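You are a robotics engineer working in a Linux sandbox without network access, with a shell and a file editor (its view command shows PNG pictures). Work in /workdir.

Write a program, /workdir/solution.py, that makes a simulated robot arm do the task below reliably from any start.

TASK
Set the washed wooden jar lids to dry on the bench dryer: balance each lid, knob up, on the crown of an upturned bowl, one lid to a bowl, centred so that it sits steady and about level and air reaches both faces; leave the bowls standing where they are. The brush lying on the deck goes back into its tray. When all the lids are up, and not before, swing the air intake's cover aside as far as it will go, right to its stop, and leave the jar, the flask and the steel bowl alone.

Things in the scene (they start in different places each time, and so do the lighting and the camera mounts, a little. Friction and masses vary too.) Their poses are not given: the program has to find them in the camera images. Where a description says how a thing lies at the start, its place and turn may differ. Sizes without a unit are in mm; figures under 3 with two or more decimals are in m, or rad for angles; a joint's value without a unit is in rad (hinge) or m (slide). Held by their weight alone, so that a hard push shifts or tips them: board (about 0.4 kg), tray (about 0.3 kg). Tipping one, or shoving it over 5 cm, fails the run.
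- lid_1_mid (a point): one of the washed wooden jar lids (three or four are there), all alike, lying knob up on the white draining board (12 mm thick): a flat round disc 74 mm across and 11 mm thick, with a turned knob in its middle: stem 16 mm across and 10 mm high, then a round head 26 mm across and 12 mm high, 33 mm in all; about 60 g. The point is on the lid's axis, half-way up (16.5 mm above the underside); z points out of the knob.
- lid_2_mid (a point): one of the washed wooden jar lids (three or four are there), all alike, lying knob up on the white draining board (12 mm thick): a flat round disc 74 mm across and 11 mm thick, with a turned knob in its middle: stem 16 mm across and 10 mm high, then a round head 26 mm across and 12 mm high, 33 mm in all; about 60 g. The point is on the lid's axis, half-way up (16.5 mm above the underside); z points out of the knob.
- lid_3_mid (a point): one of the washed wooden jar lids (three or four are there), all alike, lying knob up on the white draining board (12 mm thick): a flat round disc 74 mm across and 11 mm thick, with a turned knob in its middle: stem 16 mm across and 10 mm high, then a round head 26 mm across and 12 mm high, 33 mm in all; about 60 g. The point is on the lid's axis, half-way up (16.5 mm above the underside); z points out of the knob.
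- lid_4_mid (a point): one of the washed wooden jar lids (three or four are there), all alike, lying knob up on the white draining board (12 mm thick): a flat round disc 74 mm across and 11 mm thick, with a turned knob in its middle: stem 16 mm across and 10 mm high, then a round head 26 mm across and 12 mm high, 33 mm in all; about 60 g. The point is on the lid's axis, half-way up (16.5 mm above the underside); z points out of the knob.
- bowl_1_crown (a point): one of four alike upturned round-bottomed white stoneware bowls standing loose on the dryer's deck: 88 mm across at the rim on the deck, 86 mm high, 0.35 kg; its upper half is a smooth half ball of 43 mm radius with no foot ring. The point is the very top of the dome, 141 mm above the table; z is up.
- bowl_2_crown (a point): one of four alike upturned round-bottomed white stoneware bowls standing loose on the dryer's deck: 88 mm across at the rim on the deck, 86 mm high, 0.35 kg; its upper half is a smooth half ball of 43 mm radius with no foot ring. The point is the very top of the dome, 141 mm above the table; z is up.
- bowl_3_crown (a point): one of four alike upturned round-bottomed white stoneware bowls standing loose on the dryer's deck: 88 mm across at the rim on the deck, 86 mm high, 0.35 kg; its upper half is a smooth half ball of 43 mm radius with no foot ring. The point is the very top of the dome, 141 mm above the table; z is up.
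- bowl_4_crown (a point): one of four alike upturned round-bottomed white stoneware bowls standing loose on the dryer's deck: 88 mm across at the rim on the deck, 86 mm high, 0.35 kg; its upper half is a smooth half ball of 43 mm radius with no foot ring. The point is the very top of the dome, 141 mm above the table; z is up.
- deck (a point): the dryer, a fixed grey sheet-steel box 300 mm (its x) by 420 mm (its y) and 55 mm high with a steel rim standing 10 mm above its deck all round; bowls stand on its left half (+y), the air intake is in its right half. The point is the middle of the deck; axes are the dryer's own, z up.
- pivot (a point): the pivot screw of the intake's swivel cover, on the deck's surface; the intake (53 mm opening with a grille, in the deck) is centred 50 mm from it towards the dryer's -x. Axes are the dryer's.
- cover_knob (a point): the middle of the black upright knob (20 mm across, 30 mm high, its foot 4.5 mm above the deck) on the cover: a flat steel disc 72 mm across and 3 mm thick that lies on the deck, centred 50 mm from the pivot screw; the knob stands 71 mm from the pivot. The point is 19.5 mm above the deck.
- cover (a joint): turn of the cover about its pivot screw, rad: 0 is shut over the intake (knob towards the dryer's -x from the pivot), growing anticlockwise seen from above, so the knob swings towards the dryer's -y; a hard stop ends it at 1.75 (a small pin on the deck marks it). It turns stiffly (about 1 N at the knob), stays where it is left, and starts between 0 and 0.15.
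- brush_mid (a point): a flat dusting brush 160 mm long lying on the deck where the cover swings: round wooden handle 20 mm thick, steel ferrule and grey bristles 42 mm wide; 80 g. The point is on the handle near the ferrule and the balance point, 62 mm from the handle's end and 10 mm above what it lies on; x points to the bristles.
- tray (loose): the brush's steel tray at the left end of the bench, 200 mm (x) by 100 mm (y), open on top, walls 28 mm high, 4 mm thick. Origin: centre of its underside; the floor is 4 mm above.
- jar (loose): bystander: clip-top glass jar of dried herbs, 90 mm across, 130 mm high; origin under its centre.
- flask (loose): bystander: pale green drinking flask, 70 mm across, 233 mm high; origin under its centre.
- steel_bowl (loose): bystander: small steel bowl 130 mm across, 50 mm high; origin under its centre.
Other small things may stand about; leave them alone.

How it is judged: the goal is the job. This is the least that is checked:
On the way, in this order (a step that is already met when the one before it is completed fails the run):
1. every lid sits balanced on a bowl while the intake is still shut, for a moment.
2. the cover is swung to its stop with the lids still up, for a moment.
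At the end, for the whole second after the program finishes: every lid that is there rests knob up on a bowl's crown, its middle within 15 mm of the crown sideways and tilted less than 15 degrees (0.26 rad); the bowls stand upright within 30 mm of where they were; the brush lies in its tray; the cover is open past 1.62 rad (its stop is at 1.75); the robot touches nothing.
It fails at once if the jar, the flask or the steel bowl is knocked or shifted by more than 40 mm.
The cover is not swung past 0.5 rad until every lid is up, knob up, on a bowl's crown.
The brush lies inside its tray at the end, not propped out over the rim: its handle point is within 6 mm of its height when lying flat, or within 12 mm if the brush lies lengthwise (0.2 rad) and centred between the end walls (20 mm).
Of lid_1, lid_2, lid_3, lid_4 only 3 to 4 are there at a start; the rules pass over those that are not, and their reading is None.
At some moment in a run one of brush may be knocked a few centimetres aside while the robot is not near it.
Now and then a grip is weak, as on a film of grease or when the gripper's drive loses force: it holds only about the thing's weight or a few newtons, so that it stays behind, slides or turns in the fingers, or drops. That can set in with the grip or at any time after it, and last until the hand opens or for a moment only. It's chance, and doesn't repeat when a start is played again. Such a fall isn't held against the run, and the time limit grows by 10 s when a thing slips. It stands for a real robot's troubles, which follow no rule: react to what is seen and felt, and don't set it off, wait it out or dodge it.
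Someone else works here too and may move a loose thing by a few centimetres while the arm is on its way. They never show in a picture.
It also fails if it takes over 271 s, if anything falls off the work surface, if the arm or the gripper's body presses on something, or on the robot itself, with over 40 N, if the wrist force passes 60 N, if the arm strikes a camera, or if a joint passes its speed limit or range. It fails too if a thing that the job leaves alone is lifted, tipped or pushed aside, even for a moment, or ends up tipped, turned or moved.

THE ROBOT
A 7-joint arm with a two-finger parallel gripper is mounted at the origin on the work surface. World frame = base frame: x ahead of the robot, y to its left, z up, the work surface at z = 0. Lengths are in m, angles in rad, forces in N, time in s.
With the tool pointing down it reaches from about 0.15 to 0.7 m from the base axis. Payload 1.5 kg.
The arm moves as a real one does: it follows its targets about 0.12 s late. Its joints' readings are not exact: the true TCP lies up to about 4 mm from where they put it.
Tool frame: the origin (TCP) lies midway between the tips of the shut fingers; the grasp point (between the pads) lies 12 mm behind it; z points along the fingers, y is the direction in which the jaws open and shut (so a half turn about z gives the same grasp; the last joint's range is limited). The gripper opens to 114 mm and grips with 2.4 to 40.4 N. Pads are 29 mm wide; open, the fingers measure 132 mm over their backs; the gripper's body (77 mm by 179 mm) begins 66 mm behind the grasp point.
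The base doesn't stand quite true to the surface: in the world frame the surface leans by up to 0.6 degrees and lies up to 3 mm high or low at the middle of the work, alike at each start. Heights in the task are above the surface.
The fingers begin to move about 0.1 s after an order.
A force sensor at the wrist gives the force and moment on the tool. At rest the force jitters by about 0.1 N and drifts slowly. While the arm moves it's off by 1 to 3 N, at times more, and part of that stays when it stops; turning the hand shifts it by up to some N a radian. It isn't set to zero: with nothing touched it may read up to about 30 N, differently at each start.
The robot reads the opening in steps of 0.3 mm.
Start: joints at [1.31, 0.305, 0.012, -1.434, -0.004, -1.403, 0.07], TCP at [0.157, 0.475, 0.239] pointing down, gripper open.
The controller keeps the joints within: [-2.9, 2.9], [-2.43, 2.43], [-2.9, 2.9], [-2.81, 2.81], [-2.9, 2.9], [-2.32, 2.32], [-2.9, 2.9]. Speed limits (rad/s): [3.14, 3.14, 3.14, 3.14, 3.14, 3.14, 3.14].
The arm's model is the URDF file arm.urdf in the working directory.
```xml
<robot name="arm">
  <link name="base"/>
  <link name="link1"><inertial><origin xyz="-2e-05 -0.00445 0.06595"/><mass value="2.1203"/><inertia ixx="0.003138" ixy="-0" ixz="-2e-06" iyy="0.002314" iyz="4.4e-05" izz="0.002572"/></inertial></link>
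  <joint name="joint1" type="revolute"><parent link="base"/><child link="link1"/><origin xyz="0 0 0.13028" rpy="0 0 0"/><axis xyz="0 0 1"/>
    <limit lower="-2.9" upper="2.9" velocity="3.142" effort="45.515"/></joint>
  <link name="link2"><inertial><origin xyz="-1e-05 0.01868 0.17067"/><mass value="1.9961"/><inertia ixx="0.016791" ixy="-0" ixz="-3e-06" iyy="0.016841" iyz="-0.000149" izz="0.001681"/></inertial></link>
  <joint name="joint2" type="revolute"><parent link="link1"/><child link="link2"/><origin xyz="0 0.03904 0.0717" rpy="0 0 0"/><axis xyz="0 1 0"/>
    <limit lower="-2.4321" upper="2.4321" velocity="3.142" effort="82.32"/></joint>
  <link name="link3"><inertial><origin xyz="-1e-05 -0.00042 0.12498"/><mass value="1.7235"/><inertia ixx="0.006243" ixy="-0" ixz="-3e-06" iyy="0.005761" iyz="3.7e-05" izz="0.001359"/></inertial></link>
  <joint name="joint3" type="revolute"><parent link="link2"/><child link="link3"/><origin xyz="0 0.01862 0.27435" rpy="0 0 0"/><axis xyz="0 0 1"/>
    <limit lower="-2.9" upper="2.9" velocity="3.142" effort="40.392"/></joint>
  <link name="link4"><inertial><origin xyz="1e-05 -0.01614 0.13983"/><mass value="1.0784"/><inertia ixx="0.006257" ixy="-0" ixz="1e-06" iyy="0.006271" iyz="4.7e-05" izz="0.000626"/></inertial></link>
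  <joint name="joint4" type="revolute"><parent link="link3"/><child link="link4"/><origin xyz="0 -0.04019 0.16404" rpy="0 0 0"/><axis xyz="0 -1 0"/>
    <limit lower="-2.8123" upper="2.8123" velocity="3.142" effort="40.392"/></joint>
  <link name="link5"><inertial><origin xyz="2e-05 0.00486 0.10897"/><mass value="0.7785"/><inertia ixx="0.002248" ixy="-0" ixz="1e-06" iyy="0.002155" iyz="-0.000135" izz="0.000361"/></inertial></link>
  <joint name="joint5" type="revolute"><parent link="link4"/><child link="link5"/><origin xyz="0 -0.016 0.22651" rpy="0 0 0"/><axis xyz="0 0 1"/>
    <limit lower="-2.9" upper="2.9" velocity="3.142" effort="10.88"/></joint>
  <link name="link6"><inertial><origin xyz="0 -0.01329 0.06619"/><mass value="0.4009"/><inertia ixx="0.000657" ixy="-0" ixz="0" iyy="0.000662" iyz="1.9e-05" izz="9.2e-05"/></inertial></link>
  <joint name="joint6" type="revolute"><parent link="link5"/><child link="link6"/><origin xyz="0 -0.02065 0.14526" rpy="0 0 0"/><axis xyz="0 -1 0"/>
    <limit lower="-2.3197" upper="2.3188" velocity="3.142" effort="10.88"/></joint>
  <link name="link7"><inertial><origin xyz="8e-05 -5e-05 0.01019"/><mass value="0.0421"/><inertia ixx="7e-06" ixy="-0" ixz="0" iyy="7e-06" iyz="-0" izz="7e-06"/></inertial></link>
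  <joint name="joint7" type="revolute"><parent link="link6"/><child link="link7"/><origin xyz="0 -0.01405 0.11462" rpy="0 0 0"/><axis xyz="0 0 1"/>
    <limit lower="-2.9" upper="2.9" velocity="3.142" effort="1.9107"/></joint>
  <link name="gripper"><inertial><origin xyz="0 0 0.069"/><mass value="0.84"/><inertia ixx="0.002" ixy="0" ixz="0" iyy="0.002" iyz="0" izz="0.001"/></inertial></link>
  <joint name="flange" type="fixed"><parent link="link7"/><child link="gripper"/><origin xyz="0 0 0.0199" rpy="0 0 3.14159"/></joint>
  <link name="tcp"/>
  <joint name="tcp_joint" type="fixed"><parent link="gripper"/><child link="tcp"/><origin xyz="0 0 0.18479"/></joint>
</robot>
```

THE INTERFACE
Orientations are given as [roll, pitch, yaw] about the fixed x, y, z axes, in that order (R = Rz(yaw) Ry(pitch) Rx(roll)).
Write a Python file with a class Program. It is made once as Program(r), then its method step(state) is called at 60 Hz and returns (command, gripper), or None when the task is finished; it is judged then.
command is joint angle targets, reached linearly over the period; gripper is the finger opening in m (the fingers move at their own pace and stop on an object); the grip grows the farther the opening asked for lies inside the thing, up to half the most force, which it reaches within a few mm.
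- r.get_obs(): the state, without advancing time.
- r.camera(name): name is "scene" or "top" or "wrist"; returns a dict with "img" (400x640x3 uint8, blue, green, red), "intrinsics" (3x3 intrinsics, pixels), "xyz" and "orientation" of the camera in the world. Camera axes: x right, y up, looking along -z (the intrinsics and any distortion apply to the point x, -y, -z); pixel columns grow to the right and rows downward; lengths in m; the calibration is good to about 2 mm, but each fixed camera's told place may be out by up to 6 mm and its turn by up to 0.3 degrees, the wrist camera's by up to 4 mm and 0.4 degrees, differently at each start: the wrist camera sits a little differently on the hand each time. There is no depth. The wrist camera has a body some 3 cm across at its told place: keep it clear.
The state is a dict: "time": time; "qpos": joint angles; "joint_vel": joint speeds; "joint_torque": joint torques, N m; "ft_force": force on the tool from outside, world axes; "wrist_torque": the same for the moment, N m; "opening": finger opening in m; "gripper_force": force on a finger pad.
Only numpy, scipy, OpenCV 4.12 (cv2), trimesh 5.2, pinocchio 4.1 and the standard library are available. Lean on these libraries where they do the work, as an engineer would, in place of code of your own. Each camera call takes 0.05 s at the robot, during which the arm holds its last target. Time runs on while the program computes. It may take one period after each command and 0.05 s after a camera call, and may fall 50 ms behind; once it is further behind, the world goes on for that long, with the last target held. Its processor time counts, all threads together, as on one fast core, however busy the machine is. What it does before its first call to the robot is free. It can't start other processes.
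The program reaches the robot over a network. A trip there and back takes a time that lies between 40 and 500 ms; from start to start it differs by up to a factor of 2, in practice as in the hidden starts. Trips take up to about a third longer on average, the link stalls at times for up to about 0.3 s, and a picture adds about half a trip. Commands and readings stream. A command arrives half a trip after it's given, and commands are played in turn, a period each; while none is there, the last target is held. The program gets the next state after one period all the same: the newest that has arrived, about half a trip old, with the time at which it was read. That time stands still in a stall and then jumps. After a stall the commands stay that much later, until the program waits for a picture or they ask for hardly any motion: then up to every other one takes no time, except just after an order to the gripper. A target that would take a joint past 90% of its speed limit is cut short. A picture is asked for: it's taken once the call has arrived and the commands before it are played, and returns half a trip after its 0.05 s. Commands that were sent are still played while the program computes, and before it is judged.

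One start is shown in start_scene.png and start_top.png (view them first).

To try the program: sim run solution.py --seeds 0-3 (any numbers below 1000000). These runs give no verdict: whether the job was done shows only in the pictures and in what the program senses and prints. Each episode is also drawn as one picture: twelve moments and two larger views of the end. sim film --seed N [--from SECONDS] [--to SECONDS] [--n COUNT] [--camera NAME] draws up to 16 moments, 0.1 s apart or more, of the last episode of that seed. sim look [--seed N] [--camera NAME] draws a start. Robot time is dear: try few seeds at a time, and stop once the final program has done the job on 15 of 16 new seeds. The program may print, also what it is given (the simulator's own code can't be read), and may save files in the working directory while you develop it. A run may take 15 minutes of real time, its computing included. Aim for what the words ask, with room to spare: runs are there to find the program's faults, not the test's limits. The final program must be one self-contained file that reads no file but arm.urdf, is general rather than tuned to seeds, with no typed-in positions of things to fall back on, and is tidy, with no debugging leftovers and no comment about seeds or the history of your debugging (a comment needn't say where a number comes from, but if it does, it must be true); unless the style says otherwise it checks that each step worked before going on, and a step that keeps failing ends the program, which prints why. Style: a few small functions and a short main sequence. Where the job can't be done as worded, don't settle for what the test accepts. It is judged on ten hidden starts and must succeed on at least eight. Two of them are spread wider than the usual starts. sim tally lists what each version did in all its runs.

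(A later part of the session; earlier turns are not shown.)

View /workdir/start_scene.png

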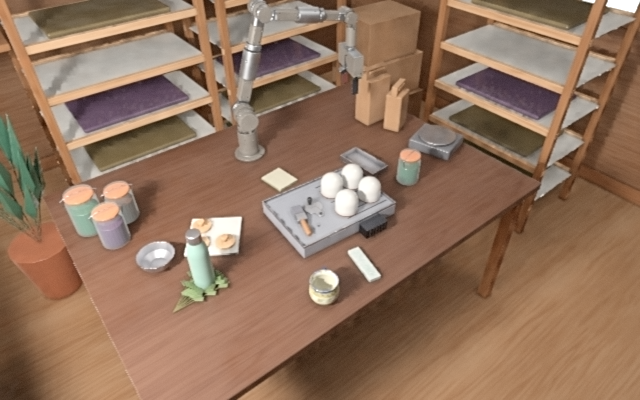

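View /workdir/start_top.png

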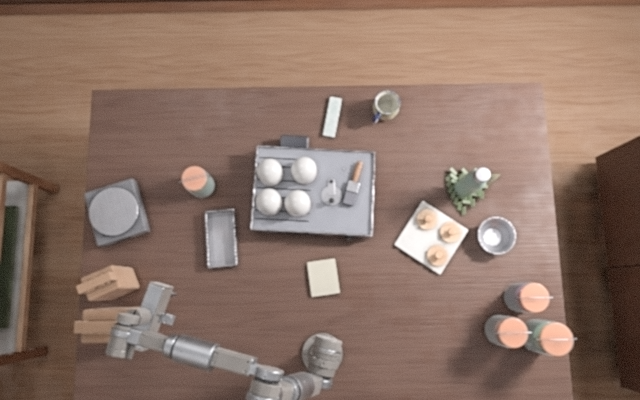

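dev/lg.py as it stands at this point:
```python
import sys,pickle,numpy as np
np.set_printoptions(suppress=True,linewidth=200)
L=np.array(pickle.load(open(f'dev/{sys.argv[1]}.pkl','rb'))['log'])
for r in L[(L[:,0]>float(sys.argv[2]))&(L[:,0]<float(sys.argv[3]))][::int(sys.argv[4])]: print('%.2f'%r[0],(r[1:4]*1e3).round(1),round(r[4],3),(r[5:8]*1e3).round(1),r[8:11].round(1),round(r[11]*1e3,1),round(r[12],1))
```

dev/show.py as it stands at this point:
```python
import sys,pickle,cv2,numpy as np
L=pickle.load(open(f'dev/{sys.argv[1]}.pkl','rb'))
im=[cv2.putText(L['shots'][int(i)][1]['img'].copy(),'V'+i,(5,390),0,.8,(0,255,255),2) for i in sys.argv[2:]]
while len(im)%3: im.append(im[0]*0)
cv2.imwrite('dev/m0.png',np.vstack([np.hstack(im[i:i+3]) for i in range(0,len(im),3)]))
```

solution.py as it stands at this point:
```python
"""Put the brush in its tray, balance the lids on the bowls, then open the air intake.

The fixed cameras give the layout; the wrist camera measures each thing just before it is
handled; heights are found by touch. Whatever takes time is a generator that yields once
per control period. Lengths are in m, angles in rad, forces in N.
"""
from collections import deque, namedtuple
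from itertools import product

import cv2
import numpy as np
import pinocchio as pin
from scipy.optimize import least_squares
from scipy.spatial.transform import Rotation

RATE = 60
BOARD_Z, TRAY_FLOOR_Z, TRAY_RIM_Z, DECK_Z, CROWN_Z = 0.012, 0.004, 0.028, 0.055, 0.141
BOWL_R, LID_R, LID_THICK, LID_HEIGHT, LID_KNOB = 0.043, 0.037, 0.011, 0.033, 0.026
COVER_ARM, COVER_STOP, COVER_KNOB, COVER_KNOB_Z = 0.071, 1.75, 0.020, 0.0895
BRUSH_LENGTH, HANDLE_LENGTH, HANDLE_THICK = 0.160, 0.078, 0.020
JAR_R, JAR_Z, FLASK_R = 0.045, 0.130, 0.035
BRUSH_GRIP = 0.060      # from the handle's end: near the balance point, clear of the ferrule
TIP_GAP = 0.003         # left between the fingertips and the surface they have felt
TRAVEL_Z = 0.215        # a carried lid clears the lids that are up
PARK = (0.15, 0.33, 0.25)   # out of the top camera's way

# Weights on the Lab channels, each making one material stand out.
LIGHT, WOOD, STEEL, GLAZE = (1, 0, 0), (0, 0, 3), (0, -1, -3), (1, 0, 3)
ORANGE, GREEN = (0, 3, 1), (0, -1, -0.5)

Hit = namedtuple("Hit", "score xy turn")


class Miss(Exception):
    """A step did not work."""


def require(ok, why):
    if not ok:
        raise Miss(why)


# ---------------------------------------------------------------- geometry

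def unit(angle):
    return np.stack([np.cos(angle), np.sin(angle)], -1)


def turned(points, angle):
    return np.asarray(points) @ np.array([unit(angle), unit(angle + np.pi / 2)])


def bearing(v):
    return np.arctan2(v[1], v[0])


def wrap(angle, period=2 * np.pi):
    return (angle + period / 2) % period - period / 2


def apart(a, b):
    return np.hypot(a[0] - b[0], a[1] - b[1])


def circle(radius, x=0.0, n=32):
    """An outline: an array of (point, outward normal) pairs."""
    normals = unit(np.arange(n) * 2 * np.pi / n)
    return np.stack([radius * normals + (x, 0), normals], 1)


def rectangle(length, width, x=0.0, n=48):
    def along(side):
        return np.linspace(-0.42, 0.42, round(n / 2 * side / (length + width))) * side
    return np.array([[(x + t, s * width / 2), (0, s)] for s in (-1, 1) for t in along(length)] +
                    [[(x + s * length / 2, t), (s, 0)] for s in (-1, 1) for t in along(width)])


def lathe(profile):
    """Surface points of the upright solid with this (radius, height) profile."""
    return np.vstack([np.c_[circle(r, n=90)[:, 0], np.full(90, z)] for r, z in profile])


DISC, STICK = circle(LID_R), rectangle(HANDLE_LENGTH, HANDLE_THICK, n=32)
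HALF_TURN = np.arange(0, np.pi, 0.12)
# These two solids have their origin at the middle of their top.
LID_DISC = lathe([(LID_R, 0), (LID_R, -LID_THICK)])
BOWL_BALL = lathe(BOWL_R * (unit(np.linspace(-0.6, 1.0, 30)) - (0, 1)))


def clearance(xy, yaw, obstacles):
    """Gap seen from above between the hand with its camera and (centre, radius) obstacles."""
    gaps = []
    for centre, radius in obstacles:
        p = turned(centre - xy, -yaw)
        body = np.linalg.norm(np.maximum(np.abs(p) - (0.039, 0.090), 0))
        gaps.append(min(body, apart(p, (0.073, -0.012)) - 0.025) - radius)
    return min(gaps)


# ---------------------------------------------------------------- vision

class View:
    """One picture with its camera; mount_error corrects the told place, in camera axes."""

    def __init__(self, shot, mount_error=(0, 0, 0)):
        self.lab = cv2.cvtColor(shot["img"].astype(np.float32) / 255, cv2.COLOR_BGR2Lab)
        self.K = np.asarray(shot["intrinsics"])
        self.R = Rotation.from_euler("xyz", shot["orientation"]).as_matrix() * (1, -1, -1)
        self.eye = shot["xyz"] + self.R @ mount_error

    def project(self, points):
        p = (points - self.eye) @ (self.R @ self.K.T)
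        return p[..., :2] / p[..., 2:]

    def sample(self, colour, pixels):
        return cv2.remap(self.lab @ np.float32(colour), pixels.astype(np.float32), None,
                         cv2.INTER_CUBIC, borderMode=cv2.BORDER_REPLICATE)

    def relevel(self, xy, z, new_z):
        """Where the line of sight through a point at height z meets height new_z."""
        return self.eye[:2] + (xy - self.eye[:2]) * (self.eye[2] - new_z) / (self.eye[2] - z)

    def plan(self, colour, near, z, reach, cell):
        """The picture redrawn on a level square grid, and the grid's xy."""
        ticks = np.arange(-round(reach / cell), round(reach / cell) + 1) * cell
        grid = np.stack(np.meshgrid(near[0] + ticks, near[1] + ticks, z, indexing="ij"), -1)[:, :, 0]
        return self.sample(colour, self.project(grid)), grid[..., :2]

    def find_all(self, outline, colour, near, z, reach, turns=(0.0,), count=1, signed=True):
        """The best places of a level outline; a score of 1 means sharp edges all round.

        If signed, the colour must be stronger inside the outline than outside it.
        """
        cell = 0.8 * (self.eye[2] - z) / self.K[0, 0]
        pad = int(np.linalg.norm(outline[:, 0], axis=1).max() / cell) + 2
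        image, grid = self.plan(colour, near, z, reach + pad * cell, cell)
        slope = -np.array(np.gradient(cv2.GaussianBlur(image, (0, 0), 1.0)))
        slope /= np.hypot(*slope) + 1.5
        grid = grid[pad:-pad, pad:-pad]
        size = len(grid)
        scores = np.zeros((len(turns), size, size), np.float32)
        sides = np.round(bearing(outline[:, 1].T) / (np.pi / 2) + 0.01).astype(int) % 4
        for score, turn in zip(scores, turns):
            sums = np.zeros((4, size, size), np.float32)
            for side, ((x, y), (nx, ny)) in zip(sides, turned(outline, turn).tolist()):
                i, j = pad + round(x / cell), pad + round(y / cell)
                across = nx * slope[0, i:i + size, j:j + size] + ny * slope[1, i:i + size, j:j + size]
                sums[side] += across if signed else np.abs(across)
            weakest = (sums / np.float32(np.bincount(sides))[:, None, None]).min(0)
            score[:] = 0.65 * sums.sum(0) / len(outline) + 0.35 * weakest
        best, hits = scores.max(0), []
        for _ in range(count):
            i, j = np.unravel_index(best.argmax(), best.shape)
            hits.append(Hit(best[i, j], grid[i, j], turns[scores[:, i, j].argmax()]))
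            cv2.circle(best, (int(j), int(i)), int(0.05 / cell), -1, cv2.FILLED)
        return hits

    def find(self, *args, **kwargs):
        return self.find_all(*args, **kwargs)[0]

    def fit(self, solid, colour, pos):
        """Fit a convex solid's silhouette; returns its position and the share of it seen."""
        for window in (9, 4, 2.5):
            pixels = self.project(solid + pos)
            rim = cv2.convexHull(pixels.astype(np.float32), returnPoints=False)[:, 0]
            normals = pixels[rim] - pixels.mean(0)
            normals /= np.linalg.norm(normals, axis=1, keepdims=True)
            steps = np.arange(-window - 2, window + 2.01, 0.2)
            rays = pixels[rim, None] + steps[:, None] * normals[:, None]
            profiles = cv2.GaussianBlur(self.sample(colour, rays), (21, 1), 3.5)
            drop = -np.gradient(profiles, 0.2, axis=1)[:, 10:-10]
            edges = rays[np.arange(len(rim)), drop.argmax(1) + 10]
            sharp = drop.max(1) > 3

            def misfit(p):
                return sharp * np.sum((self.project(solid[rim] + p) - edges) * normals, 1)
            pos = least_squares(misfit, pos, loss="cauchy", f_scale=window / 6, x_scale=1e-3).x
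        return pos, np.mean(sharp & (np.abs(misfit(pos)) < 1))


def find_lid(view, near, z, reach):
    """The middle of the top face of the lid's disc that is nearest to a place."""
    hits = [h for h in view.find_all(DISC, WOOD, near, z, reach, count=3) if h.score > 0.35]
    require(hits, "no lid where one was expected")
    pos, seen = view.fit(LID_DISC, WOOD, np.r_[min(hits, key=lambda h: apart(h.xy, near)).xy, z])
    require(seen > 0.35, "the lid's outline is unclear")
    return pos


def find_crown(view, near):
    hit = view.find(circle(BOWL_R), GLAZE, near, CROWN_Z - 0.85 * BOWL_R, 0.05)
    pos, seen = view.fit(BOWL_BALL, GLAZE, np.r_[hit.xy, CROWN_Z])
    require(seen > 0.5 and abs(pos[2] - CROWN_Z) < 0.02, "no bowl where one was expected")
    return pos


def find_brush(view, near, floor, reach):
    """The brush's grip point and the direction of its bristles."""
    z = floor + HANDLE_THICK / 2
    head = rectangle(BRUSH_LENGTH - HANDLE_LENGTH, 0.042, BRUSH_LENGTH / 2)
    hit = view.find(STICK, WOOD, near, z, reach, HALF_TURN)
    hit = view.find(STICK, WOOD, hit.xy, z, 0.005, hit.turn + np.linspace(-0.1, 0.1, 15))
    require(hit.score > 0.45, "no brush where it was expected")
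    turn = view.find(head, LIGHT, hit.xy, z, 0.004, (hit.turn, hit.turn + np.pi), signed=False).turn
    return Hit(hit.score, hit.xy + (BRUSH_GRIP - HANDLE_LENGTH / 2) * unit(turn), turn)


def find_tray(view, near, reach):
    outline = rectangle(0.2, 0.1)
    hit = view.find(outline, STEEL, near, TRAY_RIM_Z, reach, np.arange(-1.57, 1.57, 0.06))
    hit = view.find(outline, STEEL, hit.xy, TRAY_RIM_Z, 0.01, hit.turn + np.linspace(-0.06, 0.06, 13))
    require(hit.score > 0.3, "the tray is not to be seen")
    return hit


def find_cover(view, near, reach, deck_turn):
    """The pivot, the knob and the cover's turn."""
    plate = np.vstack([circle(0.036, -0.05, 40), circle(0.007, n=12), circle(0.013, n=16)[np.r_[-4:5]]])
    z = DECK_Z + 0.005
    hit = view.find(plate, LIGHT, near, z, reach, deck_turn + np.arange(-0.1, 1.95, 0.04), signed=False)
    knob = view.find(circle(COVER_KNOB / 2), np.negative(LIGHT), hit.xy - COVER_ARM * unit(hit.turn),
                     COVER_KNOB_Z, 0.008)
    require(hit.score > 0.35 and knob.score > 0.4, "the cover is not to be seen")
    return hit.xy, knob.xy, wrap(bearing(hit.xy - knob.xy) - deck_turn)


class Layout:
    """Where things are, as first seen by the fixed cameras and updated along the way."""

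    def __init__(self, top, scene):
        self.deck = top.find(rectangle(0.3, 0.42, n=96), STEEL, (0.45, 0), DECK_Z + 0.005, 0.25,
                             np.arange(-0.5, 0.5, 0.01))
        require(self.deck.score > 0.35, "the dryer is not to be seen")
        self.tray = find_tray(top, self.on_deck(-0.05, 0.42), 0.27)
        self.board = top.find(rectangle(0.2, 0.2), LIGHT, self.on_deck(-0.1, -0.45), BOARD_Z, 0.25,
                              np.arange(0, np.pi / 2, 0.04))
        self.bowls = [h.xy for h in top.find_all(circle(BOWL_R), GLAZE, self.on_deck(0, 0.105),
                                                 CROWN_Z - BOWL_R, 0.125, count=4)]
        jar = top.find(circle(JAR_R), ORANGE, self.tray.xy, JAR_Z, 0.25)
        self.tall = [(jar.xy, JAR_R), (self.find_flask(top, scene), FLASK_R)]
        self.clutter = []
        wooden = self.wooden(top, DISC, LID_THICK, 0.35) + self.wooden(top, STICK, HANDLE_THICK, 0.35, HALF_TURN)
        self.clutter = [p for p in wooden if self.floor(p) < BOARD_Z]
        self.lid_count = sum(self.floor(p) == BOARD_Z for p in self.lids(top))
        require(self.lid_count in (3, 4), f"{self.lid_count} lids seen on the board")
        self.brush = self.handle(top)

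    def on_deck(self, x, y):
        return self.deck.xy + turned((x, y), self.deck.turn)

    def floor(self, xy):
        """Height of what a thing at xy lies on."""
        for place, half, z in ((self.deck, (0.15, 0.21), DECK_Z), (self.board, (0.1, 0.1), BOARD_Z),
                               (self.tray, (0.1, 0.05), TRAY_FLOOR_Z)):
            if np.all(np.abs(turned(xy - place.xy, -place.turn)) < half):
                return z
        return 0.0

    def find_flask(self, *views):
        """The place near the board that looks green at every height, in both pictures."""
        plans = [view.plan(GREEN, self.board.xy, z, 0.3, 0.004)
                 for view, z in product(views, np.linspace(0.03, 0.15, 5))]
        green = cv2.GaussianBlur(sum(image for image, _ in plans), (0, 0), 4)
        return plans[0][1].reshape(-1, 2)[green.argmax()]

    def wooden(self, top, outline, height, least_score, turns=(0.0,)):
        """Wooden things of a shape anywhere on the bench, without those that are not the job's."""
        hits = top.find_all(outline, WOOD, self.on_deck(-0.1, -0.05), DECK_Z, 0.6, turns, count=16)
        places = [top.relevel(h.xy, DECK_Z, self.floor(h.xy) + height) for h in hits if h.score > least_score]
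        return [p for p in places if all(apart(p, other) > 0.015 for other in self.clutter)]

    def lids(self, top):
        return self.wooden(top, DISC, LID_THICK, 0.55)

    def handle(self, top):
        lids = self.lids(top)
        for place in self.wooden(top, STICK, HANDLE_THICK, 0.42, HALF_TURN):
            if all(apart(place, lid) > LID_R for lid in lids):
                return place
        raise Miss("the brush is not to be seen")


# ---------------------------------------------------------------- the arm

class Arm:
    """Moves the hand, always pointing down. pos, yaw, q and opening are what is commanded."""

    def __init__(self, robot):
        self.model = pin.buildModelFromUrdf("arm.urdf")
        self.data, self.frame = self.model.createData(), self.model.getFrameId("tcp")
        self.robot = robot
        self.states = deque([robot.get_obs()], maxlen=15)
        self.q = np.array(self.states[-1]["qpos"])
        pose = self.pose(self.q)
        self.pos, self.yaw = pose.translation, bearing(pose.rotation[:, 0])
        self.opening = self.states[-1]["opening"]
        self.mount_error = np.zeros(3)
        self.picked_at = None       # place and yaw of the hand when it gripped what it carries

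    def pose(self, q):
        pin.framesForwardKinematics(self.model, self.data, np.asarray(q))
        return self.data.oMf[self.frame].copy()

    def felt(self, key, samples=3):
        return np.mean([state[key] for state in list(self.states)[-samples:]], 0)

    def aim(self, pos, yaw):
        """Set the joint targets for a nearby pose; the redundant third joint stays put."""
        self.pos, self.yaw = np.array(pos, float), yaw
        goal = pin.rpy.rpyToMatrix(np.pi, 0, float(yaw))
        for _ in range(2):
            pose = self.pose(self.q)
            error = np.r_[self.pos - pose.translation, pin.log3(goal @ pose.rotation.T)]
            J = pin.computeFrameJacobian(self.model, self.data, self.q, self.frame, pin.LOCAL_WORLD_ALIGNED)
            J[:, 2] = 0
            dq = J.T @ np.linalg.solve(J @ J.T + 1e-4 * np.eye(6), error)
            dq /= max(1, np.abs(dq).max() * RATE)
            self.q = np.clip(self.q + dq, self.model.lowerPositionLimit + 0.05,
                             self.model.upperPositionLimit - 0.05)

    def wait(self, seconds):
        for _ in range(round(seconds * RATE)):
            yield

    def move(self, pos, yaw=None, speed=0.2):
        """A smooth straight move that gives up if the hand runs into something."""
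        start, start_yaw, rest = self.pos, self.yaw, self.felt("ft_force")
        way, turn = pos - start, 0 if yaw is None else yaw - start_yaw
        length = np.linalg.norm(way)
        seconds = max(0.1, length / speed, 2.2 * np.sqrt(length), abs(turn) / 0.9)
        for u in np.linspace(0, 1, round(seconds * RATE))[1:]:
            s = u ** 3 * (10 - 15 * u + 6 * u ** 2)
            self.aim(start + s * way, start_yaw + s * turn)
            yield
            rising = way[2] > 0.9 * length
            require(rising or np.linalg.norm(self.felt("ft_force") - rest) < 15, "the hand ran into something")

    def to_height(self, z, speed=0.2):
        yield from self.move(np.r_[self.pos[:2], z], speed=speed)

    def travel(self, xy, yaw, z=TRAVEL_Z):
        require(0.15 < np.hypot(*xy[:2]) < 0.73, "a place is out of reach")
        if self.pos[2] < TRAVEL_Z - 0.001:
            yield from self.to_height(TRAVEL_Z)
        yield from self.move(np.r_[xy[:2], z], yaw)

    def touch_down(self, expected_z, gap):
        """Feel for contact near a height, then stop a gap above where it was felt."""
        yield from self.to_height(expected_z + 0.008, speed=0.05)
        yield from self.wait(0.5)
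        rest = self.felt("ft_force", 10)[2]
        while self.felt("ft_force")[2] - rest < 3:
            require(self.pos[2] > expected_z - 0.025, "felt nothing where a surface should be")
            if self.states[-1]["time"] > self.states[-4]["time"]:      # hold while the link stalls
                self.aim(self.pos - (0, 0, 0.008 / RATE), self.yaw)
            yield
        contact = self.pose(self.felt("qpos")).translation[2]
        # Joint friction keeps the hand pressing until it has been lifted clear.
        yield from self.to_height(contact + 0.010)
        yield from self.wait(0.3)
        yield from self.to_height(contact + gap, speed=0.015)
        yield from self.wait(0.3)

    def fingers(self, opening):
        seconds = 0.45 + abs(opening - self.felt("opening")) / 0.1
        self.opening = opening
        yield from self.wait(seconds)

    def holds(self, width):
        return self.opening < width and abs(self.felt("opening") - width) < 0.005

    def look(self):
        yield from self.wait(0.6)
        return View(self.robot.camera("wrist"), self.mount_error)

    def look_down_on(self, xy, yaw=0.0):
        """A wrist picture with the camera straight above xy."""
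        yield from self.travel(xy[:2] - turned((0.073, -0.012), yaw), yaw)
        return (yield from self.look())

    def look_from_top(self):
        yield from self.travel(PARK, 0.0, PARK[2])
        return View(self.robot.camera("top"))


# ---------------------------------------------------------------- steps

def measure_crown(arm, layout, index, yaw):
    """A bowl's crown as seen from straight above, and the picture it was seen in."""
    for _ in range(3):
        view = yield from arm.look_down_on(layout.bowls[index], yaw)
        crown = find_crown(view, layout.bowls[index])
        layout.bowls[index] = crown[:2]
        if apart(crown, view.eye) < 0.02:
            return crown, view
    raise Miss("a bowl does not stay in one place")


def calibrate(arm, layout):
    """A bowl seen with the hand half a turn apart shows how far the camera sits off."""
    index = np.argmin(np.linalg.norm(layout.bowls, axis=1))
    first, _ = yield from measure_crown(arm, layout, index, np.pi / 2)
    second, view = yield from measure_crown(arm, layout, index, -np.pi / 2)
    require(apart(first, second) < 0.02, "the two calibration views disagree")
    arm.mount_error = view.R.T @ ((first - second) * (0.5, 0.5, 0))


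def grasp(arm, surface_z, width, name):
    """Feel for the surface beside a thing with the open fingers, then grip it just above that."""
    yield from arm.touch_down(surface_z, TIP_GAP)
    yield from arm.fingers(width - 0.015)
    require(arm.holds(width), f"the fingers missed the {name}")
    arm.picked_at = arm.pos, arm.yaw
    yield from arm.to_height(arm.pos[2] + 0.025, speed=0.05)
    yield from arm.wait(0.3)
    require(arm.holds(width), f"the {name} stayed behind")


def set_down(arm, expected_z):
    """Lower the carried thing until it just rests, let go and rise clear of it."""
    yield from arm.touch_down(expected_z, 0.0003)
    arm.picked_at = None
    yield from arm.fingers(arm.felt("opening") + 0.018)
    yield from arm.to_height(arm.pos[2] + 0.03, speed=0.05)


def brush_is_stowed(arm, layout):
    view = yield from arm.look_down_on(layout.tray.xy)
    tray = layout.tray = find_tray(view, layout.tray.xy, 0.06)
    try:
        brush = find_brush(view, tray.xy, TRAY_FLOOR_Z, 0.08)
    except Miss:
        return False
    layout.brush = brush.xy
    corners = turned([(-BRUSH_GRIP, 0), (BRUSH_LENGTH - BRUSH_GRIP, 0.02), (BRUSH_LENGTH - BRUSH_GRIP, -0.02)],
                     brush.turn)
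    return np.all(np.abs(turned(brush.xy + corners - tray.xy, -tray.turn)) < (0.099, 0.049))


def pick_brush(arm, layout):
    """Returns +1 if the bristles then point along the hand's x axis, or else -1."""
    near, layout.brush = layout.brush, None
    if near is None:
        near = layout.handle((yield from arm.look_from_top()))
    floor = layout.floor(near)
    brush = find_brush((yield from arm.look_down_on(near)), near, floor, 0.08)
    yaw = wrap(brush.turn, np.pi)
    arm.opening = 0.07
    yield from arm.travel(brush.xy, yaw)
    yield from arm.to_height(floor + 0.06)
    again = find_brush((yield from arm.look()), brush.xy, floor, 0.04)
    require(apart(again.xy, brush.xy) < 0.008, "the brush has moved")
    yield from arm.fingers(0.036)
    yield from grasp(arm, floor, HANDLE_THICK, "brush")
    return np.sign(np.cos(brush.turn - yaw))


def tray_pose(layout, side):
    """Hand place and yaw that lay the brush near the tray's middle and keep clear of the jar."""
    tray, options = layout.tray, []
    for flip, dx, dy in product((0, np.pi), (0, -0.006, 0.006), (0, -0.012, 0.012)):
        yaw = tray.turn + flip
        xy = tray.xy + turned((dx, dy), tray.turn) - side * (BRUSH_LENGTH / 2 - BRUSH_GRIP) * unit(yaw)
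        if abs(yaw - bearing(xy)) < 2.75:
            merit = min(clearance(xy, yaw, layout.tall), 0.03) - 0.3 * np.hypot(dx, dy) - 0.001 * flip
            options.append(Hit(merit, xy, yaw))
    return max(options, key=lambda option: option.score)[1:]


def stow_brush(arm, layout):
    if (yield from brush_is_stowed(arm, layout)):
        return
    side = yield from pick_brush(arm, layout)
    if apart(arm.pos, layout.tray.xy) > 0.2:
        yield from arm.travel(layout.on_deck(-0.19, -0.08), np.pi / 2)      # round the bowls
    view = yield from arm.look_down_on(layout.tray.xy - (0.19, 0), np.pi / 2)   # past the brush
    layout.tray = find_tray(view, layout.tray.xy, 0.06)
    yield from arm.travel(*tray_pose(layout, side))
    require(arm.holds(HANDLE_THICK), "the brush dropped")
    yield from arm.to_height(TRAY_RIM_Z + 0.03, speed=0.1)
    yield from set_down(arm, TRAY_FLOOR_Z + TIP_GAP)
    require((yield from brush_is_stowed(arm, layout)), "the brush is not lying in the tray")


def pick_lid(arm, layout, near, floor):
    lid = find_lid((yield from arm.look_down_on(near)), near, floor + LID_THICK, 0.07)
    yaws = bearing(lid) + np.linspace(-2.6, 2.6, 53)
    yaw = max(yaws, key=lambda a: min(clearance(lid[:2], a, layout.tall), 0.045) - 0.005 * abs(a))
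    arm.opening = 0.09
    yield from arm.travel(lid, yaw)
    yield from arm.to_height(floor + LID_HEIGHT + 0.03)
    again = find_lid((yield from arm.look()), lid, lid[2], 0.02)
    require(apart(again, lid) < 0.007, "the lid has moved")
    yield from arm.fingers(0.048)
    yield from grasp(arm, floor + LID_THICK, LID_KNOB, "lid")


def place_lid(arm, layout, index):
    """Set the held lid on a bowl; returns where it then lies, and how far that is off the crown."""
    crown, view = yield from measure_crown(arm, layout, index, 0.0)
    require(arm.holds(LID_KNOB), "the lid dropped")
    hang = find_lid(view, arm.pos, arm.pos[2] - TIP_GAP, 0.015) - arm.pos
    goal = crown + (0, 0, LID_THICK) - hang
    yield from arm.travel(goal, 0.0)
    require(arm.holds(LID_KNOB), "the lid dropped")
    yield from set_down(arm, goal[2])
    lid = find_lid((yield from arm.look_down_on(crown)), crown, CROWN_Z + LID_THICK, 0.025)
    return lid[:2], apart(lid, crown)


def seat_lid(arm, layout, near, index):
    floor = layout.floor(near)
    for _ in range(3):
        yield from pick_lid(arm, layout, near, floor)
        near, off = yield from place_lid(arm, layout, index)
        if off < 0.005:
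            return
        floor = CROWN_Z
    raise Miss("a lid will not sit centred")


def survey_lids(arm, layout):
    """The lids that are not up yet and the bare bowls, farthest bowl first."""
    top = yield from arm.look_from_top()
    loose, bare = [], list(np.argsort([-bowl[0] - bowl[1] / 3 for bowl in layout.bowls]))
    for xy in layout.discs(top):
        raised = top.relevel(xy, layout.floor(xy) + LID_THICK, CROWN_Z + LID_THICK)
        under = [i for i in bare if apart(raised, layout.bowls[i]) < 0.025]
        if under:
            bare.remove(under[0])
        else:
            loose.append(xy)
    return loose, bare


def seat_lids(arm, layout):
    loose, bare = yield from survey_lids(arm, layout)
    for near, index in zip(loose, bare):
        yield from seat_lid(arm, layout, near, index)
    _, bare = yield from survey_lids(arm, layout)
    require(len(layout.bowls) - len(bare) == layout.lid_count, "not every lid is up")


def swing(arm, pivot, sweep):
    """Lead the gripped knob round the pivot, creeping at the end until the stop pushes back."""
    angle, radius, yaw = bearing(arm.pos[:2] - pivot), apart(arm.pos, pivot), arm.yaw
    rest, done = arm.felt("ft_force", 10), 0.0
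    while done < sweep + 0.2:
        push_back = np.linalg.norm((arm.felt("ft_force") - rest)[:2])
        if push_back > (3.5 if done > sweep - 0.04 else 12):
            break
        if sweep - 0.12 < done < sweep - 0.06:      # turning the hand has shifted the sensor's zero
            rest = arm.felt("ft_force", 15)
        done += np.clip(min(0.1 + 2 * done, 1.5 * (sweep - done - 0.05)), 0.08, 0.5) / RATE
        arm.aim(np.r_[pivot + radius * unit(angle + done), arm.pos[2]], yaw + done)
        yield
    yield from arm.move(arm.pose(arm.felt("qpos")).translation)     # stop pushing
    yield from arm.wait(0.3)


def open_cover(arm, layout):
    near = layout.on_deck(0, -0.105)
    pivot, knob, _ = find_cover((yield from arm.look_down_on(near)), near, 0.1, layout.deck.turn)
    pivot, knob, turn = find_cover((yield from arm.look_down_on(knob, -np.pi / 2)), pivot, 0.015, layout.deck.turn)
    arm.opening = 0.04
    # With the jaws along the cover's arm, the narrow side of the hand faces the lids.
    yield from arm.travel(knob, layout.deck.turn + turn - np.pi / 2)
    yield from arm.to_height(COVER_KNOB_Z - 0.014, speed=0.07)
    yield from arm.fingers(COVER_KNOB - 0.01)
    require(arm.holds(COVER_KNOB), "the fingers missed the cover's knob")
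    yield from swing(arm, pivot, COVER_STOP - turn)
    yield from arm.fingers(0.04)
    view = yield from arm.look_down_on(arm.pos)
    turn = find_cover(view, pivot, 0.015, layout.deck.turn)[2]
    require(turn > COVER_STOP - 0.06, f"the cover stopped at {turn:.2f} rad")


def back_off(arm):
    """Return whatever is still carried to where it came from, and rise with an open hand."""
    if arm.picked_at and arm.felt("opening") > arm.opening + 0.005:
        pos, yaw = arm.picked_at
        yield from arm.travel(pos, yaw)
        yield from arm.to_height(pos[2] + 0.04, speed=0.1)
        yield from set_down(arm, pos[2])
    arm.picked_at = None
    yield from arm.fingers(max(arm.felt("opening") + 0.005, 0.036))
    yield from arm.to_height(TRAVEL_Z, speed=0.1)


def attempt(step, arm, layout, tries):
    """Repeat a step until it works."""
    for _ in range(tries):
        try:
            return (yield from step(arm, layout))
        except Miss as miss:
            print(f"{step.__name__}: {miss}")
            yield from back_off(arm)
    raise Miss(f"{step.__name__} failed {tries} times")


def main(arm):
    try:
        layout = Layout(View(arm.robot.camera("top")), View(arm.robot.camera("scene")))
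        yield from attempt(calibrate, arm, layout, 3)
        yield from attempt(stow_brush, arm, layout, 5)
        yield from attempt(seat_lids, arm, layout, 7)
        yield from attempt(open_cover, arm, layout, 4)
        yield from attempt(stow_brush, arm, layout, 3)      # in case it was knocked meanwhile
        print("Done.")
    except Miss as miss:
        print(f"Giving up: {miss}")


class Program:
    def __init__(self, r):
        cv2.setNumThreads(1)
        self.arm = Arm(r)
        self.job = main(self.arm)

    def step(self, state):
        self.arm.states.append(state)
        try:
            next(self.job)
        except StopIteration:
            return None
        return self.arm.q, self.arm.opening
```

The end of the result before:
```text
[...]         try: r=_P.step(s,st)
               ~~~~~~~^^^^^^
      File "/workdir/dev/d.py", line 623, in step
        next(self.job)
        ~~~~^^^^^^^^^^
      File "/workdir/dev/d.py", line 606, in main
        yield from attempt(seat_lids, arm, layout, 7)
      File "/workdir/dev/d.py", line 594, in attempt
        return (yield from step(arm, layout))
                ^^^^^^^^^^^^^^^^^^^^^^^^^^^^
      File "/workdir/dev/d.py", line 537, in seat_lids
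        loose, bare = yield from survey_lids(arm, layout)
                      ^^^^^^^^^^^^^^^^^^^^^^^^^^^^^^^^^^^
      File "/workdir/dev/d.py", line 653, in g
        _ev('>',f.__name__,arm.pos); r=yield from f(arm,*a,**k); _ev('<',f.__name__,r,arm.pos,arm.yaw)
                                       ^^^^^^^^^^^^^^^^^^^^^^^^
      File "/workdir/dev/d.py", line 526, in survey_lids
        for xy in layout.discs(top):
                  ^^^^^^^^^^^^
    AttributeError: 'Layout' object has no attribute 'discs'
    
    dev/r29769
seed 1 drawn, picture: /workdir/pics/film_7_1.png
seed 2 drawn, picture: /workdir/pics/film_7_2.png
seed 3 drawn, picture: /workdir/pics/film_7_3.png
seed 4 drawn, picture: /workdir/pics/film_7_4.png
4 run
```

```bash
cd /workdir; sed -i 's/layout.discs(top)/layout.lids(top)/' solution.py; tail -n +11 dev/r70796.txt | cut -c1-150; grep -h -E "find_tray|find_brush" dev/r64732.txt dev/r36244.txt;  python3 dev/lg.py r70796 28 34 15; python3 dev/show.py r70796 6 7 8
```

View /workdir/dev/m0.png

```text
8.7 [-2.2 -3.2 -0.9] ((deck (0.6095 [540.9  22. ] -0.0700)) (tray (0.6519 [554.1 354.8] -0.1000)) (board (0.8437 [ 395.6 -377.4] 0.9200)) (bowls ([479
11.2 find_tray V4 (0.7506 [547.1 354.8] -0.0700)
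14.4 find_brush V5 (0.7965 [ 486.1 -120.7] 6.2130)
16.5 find_brush V6 (0.7050 [ 485.7 -120.8] 6.1902)
17.5 > touch_down [ 486.1 -120.7  115. ]
22.0 < touch_down None [ 486.1 -120.7   55.7] -0.0702
28.4 find_tray V7 (0.7484 [547.1 353.8] -0.0700)
28.4 tray_pose ([527.2 355.2] -0.0700)
32.0 > touch_down [527.2 355.2  58. ]
36.3 < touch_down None [527.2 355.2   6.9] -0.0700
39.5 find_tray V8 (0.7453 [562.1 344.8] -0.0600)
39.5 find_brush V8 (0.7820 [530.1 351.4] 6.2044)
39.5 > survey_lids [474.1 365.8 215. ]
0.0 find_tray V0 (0.6954 [520.  325.1] 0.0000)
11.3 find_tray V4 (0.7688 [508. 352.] 0.0100)
14.4 find_brush V5 (0.7684 [ 521.  -137.2] 0.0914)
16.6 find_brush V6 (0.7003 [ 518.7 -136.8] 0.1057)
28.3 find_tray V7 (0.7882 [507. 352.] 0.0100)
39.2 find_tray V8 (0.7708 [506.1 352. ] 0.0100)
39.2 find_brush V8 (0.7371 [469.  348.5] 6.2616)
0.0 find_tray V0 (0.7196 [461.7 475.3] 0.0000)
10.9 find_tray V4 (0.7188 [463.7 468.3] 0.0200)
14.4 find_brush V5 (0.7653 [518.9 -81.4] 6.2616)
16.5 find_brush V6 (0.6934 [517.9 -82.1] 6.2473)
28.6 find_tray V7 (0.7031 [463.7 468.3] 0.0100)
39.5 find_tray V8 (0.7237 [463.7 467.3] 0.0100)
39.5 find_brush V8 (0.7287 [425.6 441.9] 0.0771)
28.02 [345.1 281.8 215. ] 1.571 [343.9 282.2 215. ] [ -0.2  -2.  -11.5] 18.7 20.2
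28.26 [345.1 281.8 215. ] 1.571 [345.1 281.6 215. ] [ -0.4  -2.3 -11.3] 18.7 20.2
28.75 [346.  282.1 215. ] 1.562 [345.2 281.7 215. ] [ -0.3  -2.2 -11.4] 18.7 20.2
29.00 [359.  287.4 215. ] 1.445 [346.2 282.6 215.1] [ -0.4  -2.5 -11.4] 18.7 20.2
29.25 [391.1 300.3 215. ] 1.156 [360.  288.7 215.1] [ -0.7  -2.7 -11.1] 18.7 20.2
29.51 [436.1 318.5 215. ] 0.75 [395.  303.1 215.1] [ -0.2  -2.1 -11. ] 18.7 20.2
29.75 [481.2 336.6 215. ] 0.345 [439.  321.1 215. ] [ -1.5  -2.5 -11.7] 18.7 20.2
30.01 [513.2 349.5 215. ] 0.055 [485.7 340.2 214.7] [ -0.7  -2.9 -11.7] 18.7 20.2
30.25 [526.2 354.8 215. ] -0.062 [516.  349.2 214.3] [ -0.7  -2.8 -11.3] 18.7 20.2
30.50 [527.2 355.2 214.6] -0.07 [526.8 354.2 214.3] [ -1.1  -2.9 -11.6] 18.7 20.2
30.63 [527.2 355.2 202.5] -0.07 [527.4 354.7 214.7] [ -1.6  -2.8 -11.5] 18.7 20.2
31.01 [527.2 355.2 168.6] -0.07 [528.4 355.4 214.3] [ -1.2  -2.9 -11. ] 18.7 20.2
31.25 [527.2 355.2 122.3] -0.07 [527.8 355.  198.6] [ -0.9  -3.2 -11.1] 18.7 20.2
31.49 [527.2 355.2  81.6] -0.07 [527.5 355.2 163.5] [ -1.1  -2.9 -11.2] 18.7 20.2
31.75 [527.2 355.2  60.8] -0.07 [527.2 355.2 115.8] [ -0.6  -3.8 -11.7] 18.7 20.2
32.00 [527.2 355.2  57.9] -0.07 [526.9 355.1  77.4] [ -1.3  -2.8 -11.9] 18.7 20.2
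32.25 [527.2 355.2  47.7] -0.07 [527.  355.2  60. ] [ -1.2  -2.7 -11.7] 18.7 20.2
32.48 [527.2 355.2  25.3] -0.07 [527.4 355.4  57.3] [ -1.2  -2.7 -10.9] 18.7 20.2
32.75 [527.2 355.2  15.1] -0.07 [527.3 355.1  40. ] [ -1.1  -3.  -11.1] 18.7 20.2
33.01 [527.2 355.2  15. ] -0.07 [526.9 355.   19.2] [ -0.9  -3.1 -11.8] 18.7 20.2
33.25 [527.2 355.2  15. ] -0.07 [527.2 355.2  15.2] [ -1.3  -3.1 -11.5] 18.7 20.2
33.50 [527.2 355.2  13.4] -0.07 [527.3 355.3  15.2] [ -1.4  -2.8 -11.2] 18.7 20.2
33.75 [527.2 355.2  11.4] -0.07 [527.1 355.1  13.2] [ -0.9  -2.9 -11.4] 18.7 20.2
```

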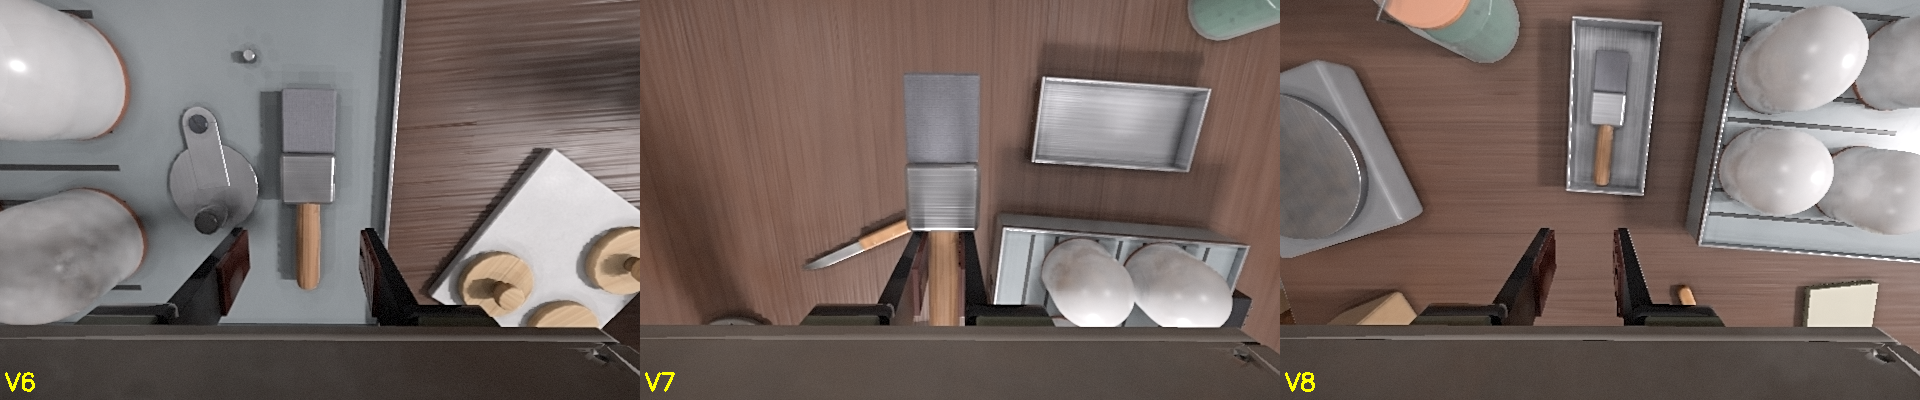

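```bash
cd /workdir; cat > dev/ed.py <<'E'
s=open('solution.py').read()
def rep(a,b):
    global s
    assert s.count(a)==1,a
    s=s.replace(a,b)
def between(a,b,new):
    global s
    i=s.index(a); s=s[:i]+new+s[s.index(b,i):]
def save():
    compile(s,'s','exec'); open('solution.py','w').write(s); open('dev/d.py','w').write(s+open('dev/tail.py').read())
E
PYTHONPATH=dev python3 - <<'E'
from ed import *
rep('''    def relevel(''','''    def hide(self, points):
        """Leave the part of the picture that these points span out of any search."""
        cv2.fillConvexPoly(self.lab, cv2.convexHull(self.project(points).astype(np.int32)), (np.nan,) * 3)

    def relevel(''')
rep("slope = -np.array(np.gradient(","slope = -np.nan_to_num(np.gradient(")
rep("require(hit.score > 0.3, \"the tray","require(hit.score > 0.15, \"the tray")
rep('''    def touch_down(''','''    def hover(self, xy, yaw, z):
        yield from self.travel(xy, yaw)
        yield from self.to_height(z, speed=0.14)

    def touch_down(''')
rep('''def grasp(''','''def close_in(arm, view, locate, z):
    """Bring the hand low over a thing, following it if it was moved on the way.

    locate gives the hand's place and yaw from a picture.
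    """
    xy, yaw = locate(view)
    for _ in range(4):
        yield from arm.hover(xy, yaw, z)
        xy, yaw = locate((yield from arm.look()))
        if apart(xy, arm.pos) < 0.006 and abs(wrap(yaw - arm.yaw, np.pi)) < 0.25:
            return
    raise Miss("the thing is in another place at each look")


def grasp(''')
between("    brush = find_brush((yield from arm.look_down_on(near))","    yield from arm.fingers(0.036)",'''    brush = Hit(0, near, 0)

    def locate(view):
        nonlocal brush
        brush = find_brush(view, brush.xy, floor, 0.08)
        return brush.xy, wrap(brush.turn, np.pi)

    arm.opening = 0.07
    yield from close_in(arm, (yield from arm.look_down_on(near)), locate, floor + 0.06)
''')
rep("np.cos(brush.turn - yaw)","np.cos(brush.turn - arm.yaw)")
between("    layout.tray = find_tray(view, layout.tray.xy, 0.06)\n    yield from arm.travel(*","    yield from set_down(arm, TRAY",'''
    def locate(view):
        require(arm.holds(HANDLE_THICK), "the brush dropped")
        brush = rectangle(BRUSH_LENGTH + 0.01, 0.05, side * (BRUSH_LENGTH / 2 - BRUSH_GRIP))[:, 0]
        view.hide(arm.pos + turned(brush, arm.yaw) @ np.eye(2, 3))
        layout.tray = find_tray(view, layout.tray.xy, 0.06)
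        return tray_pose(layout, side)

    yield from close_in(arm, view, locate, TRAY_RIM_Z + 0.025)
''')
between("def pick_lid(","    yield from arm.fingers(0.048)",'''def pick_lid(arm, layout, near, floor):
    def locate(view):
        nonlocal near
        near = find_lid(view, near, floor + LID_THICK, 0.07)[:2]
        yaws = [a for a in np.arange(-3.6, 3.6, 0.1) if abs(a - bearing(near)) < 2.6]
        return near, max(yaws, key=lambda a: min(clearance(near, a, layout.tall), 0.04) - 0.01 * abs(a - arm.yaw))

    arm.opening = 0.09
    yield from close_in(arm, (yield from arm.look_down_on(near)), locate, floor + LID_HEIGHT + 0.025)
''')
rep('''        yield from arm.travel(pos, yaw)
        yield from arm.to_height(pos[2] + 0.04, speed=0.1)
''','''        yield from arm.hover(pos, yaw, pos[2] + 0.04)
''')
rep("def tray_pose(layout, side):","def tray_pose(layout, side, present_yaw):")
rep("- 0.3 * np.hypot(dx, dy) - 0.001 * flip\n            options.append(Hit(merit, xy, yaw))","- 0.3 * np.hypot(dx, dy)\n            options.append(Hit(merit - 0.002 * abs(yaw - present_yaw) - 0.001 * flip, xy, yaw))")
rep("return tray_pose(layout, side)","return tray_pose(layout, side, arm.yaw)")
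save()
E
sim run dev/d.py --seeds 2
```

```text
seed 2: ran (167.08 s, 1.09 s of it while the program computed)
  peaks (forces smoothed over 0.04 s; joint_speed as a share of its limit): {'wrist_N': 9.65, 'joint_speed': 0.61}; upsets: ['tray was moved 19 mm at 31.2 s', 'brush knocked at 42.1 s']
  printed:
    59.2 seat_lids: the lid stayed behind
      placed ([606.1 171.3] 0.0025)
      placed ([609.6  47.8] 0.0019)
      placed ([503.9 177.3] 0.0019)
    165.5 Done.
    dev/r70796
seed 2 drawn, picture: /workdir/pics/film_8_2.png
1 run
```

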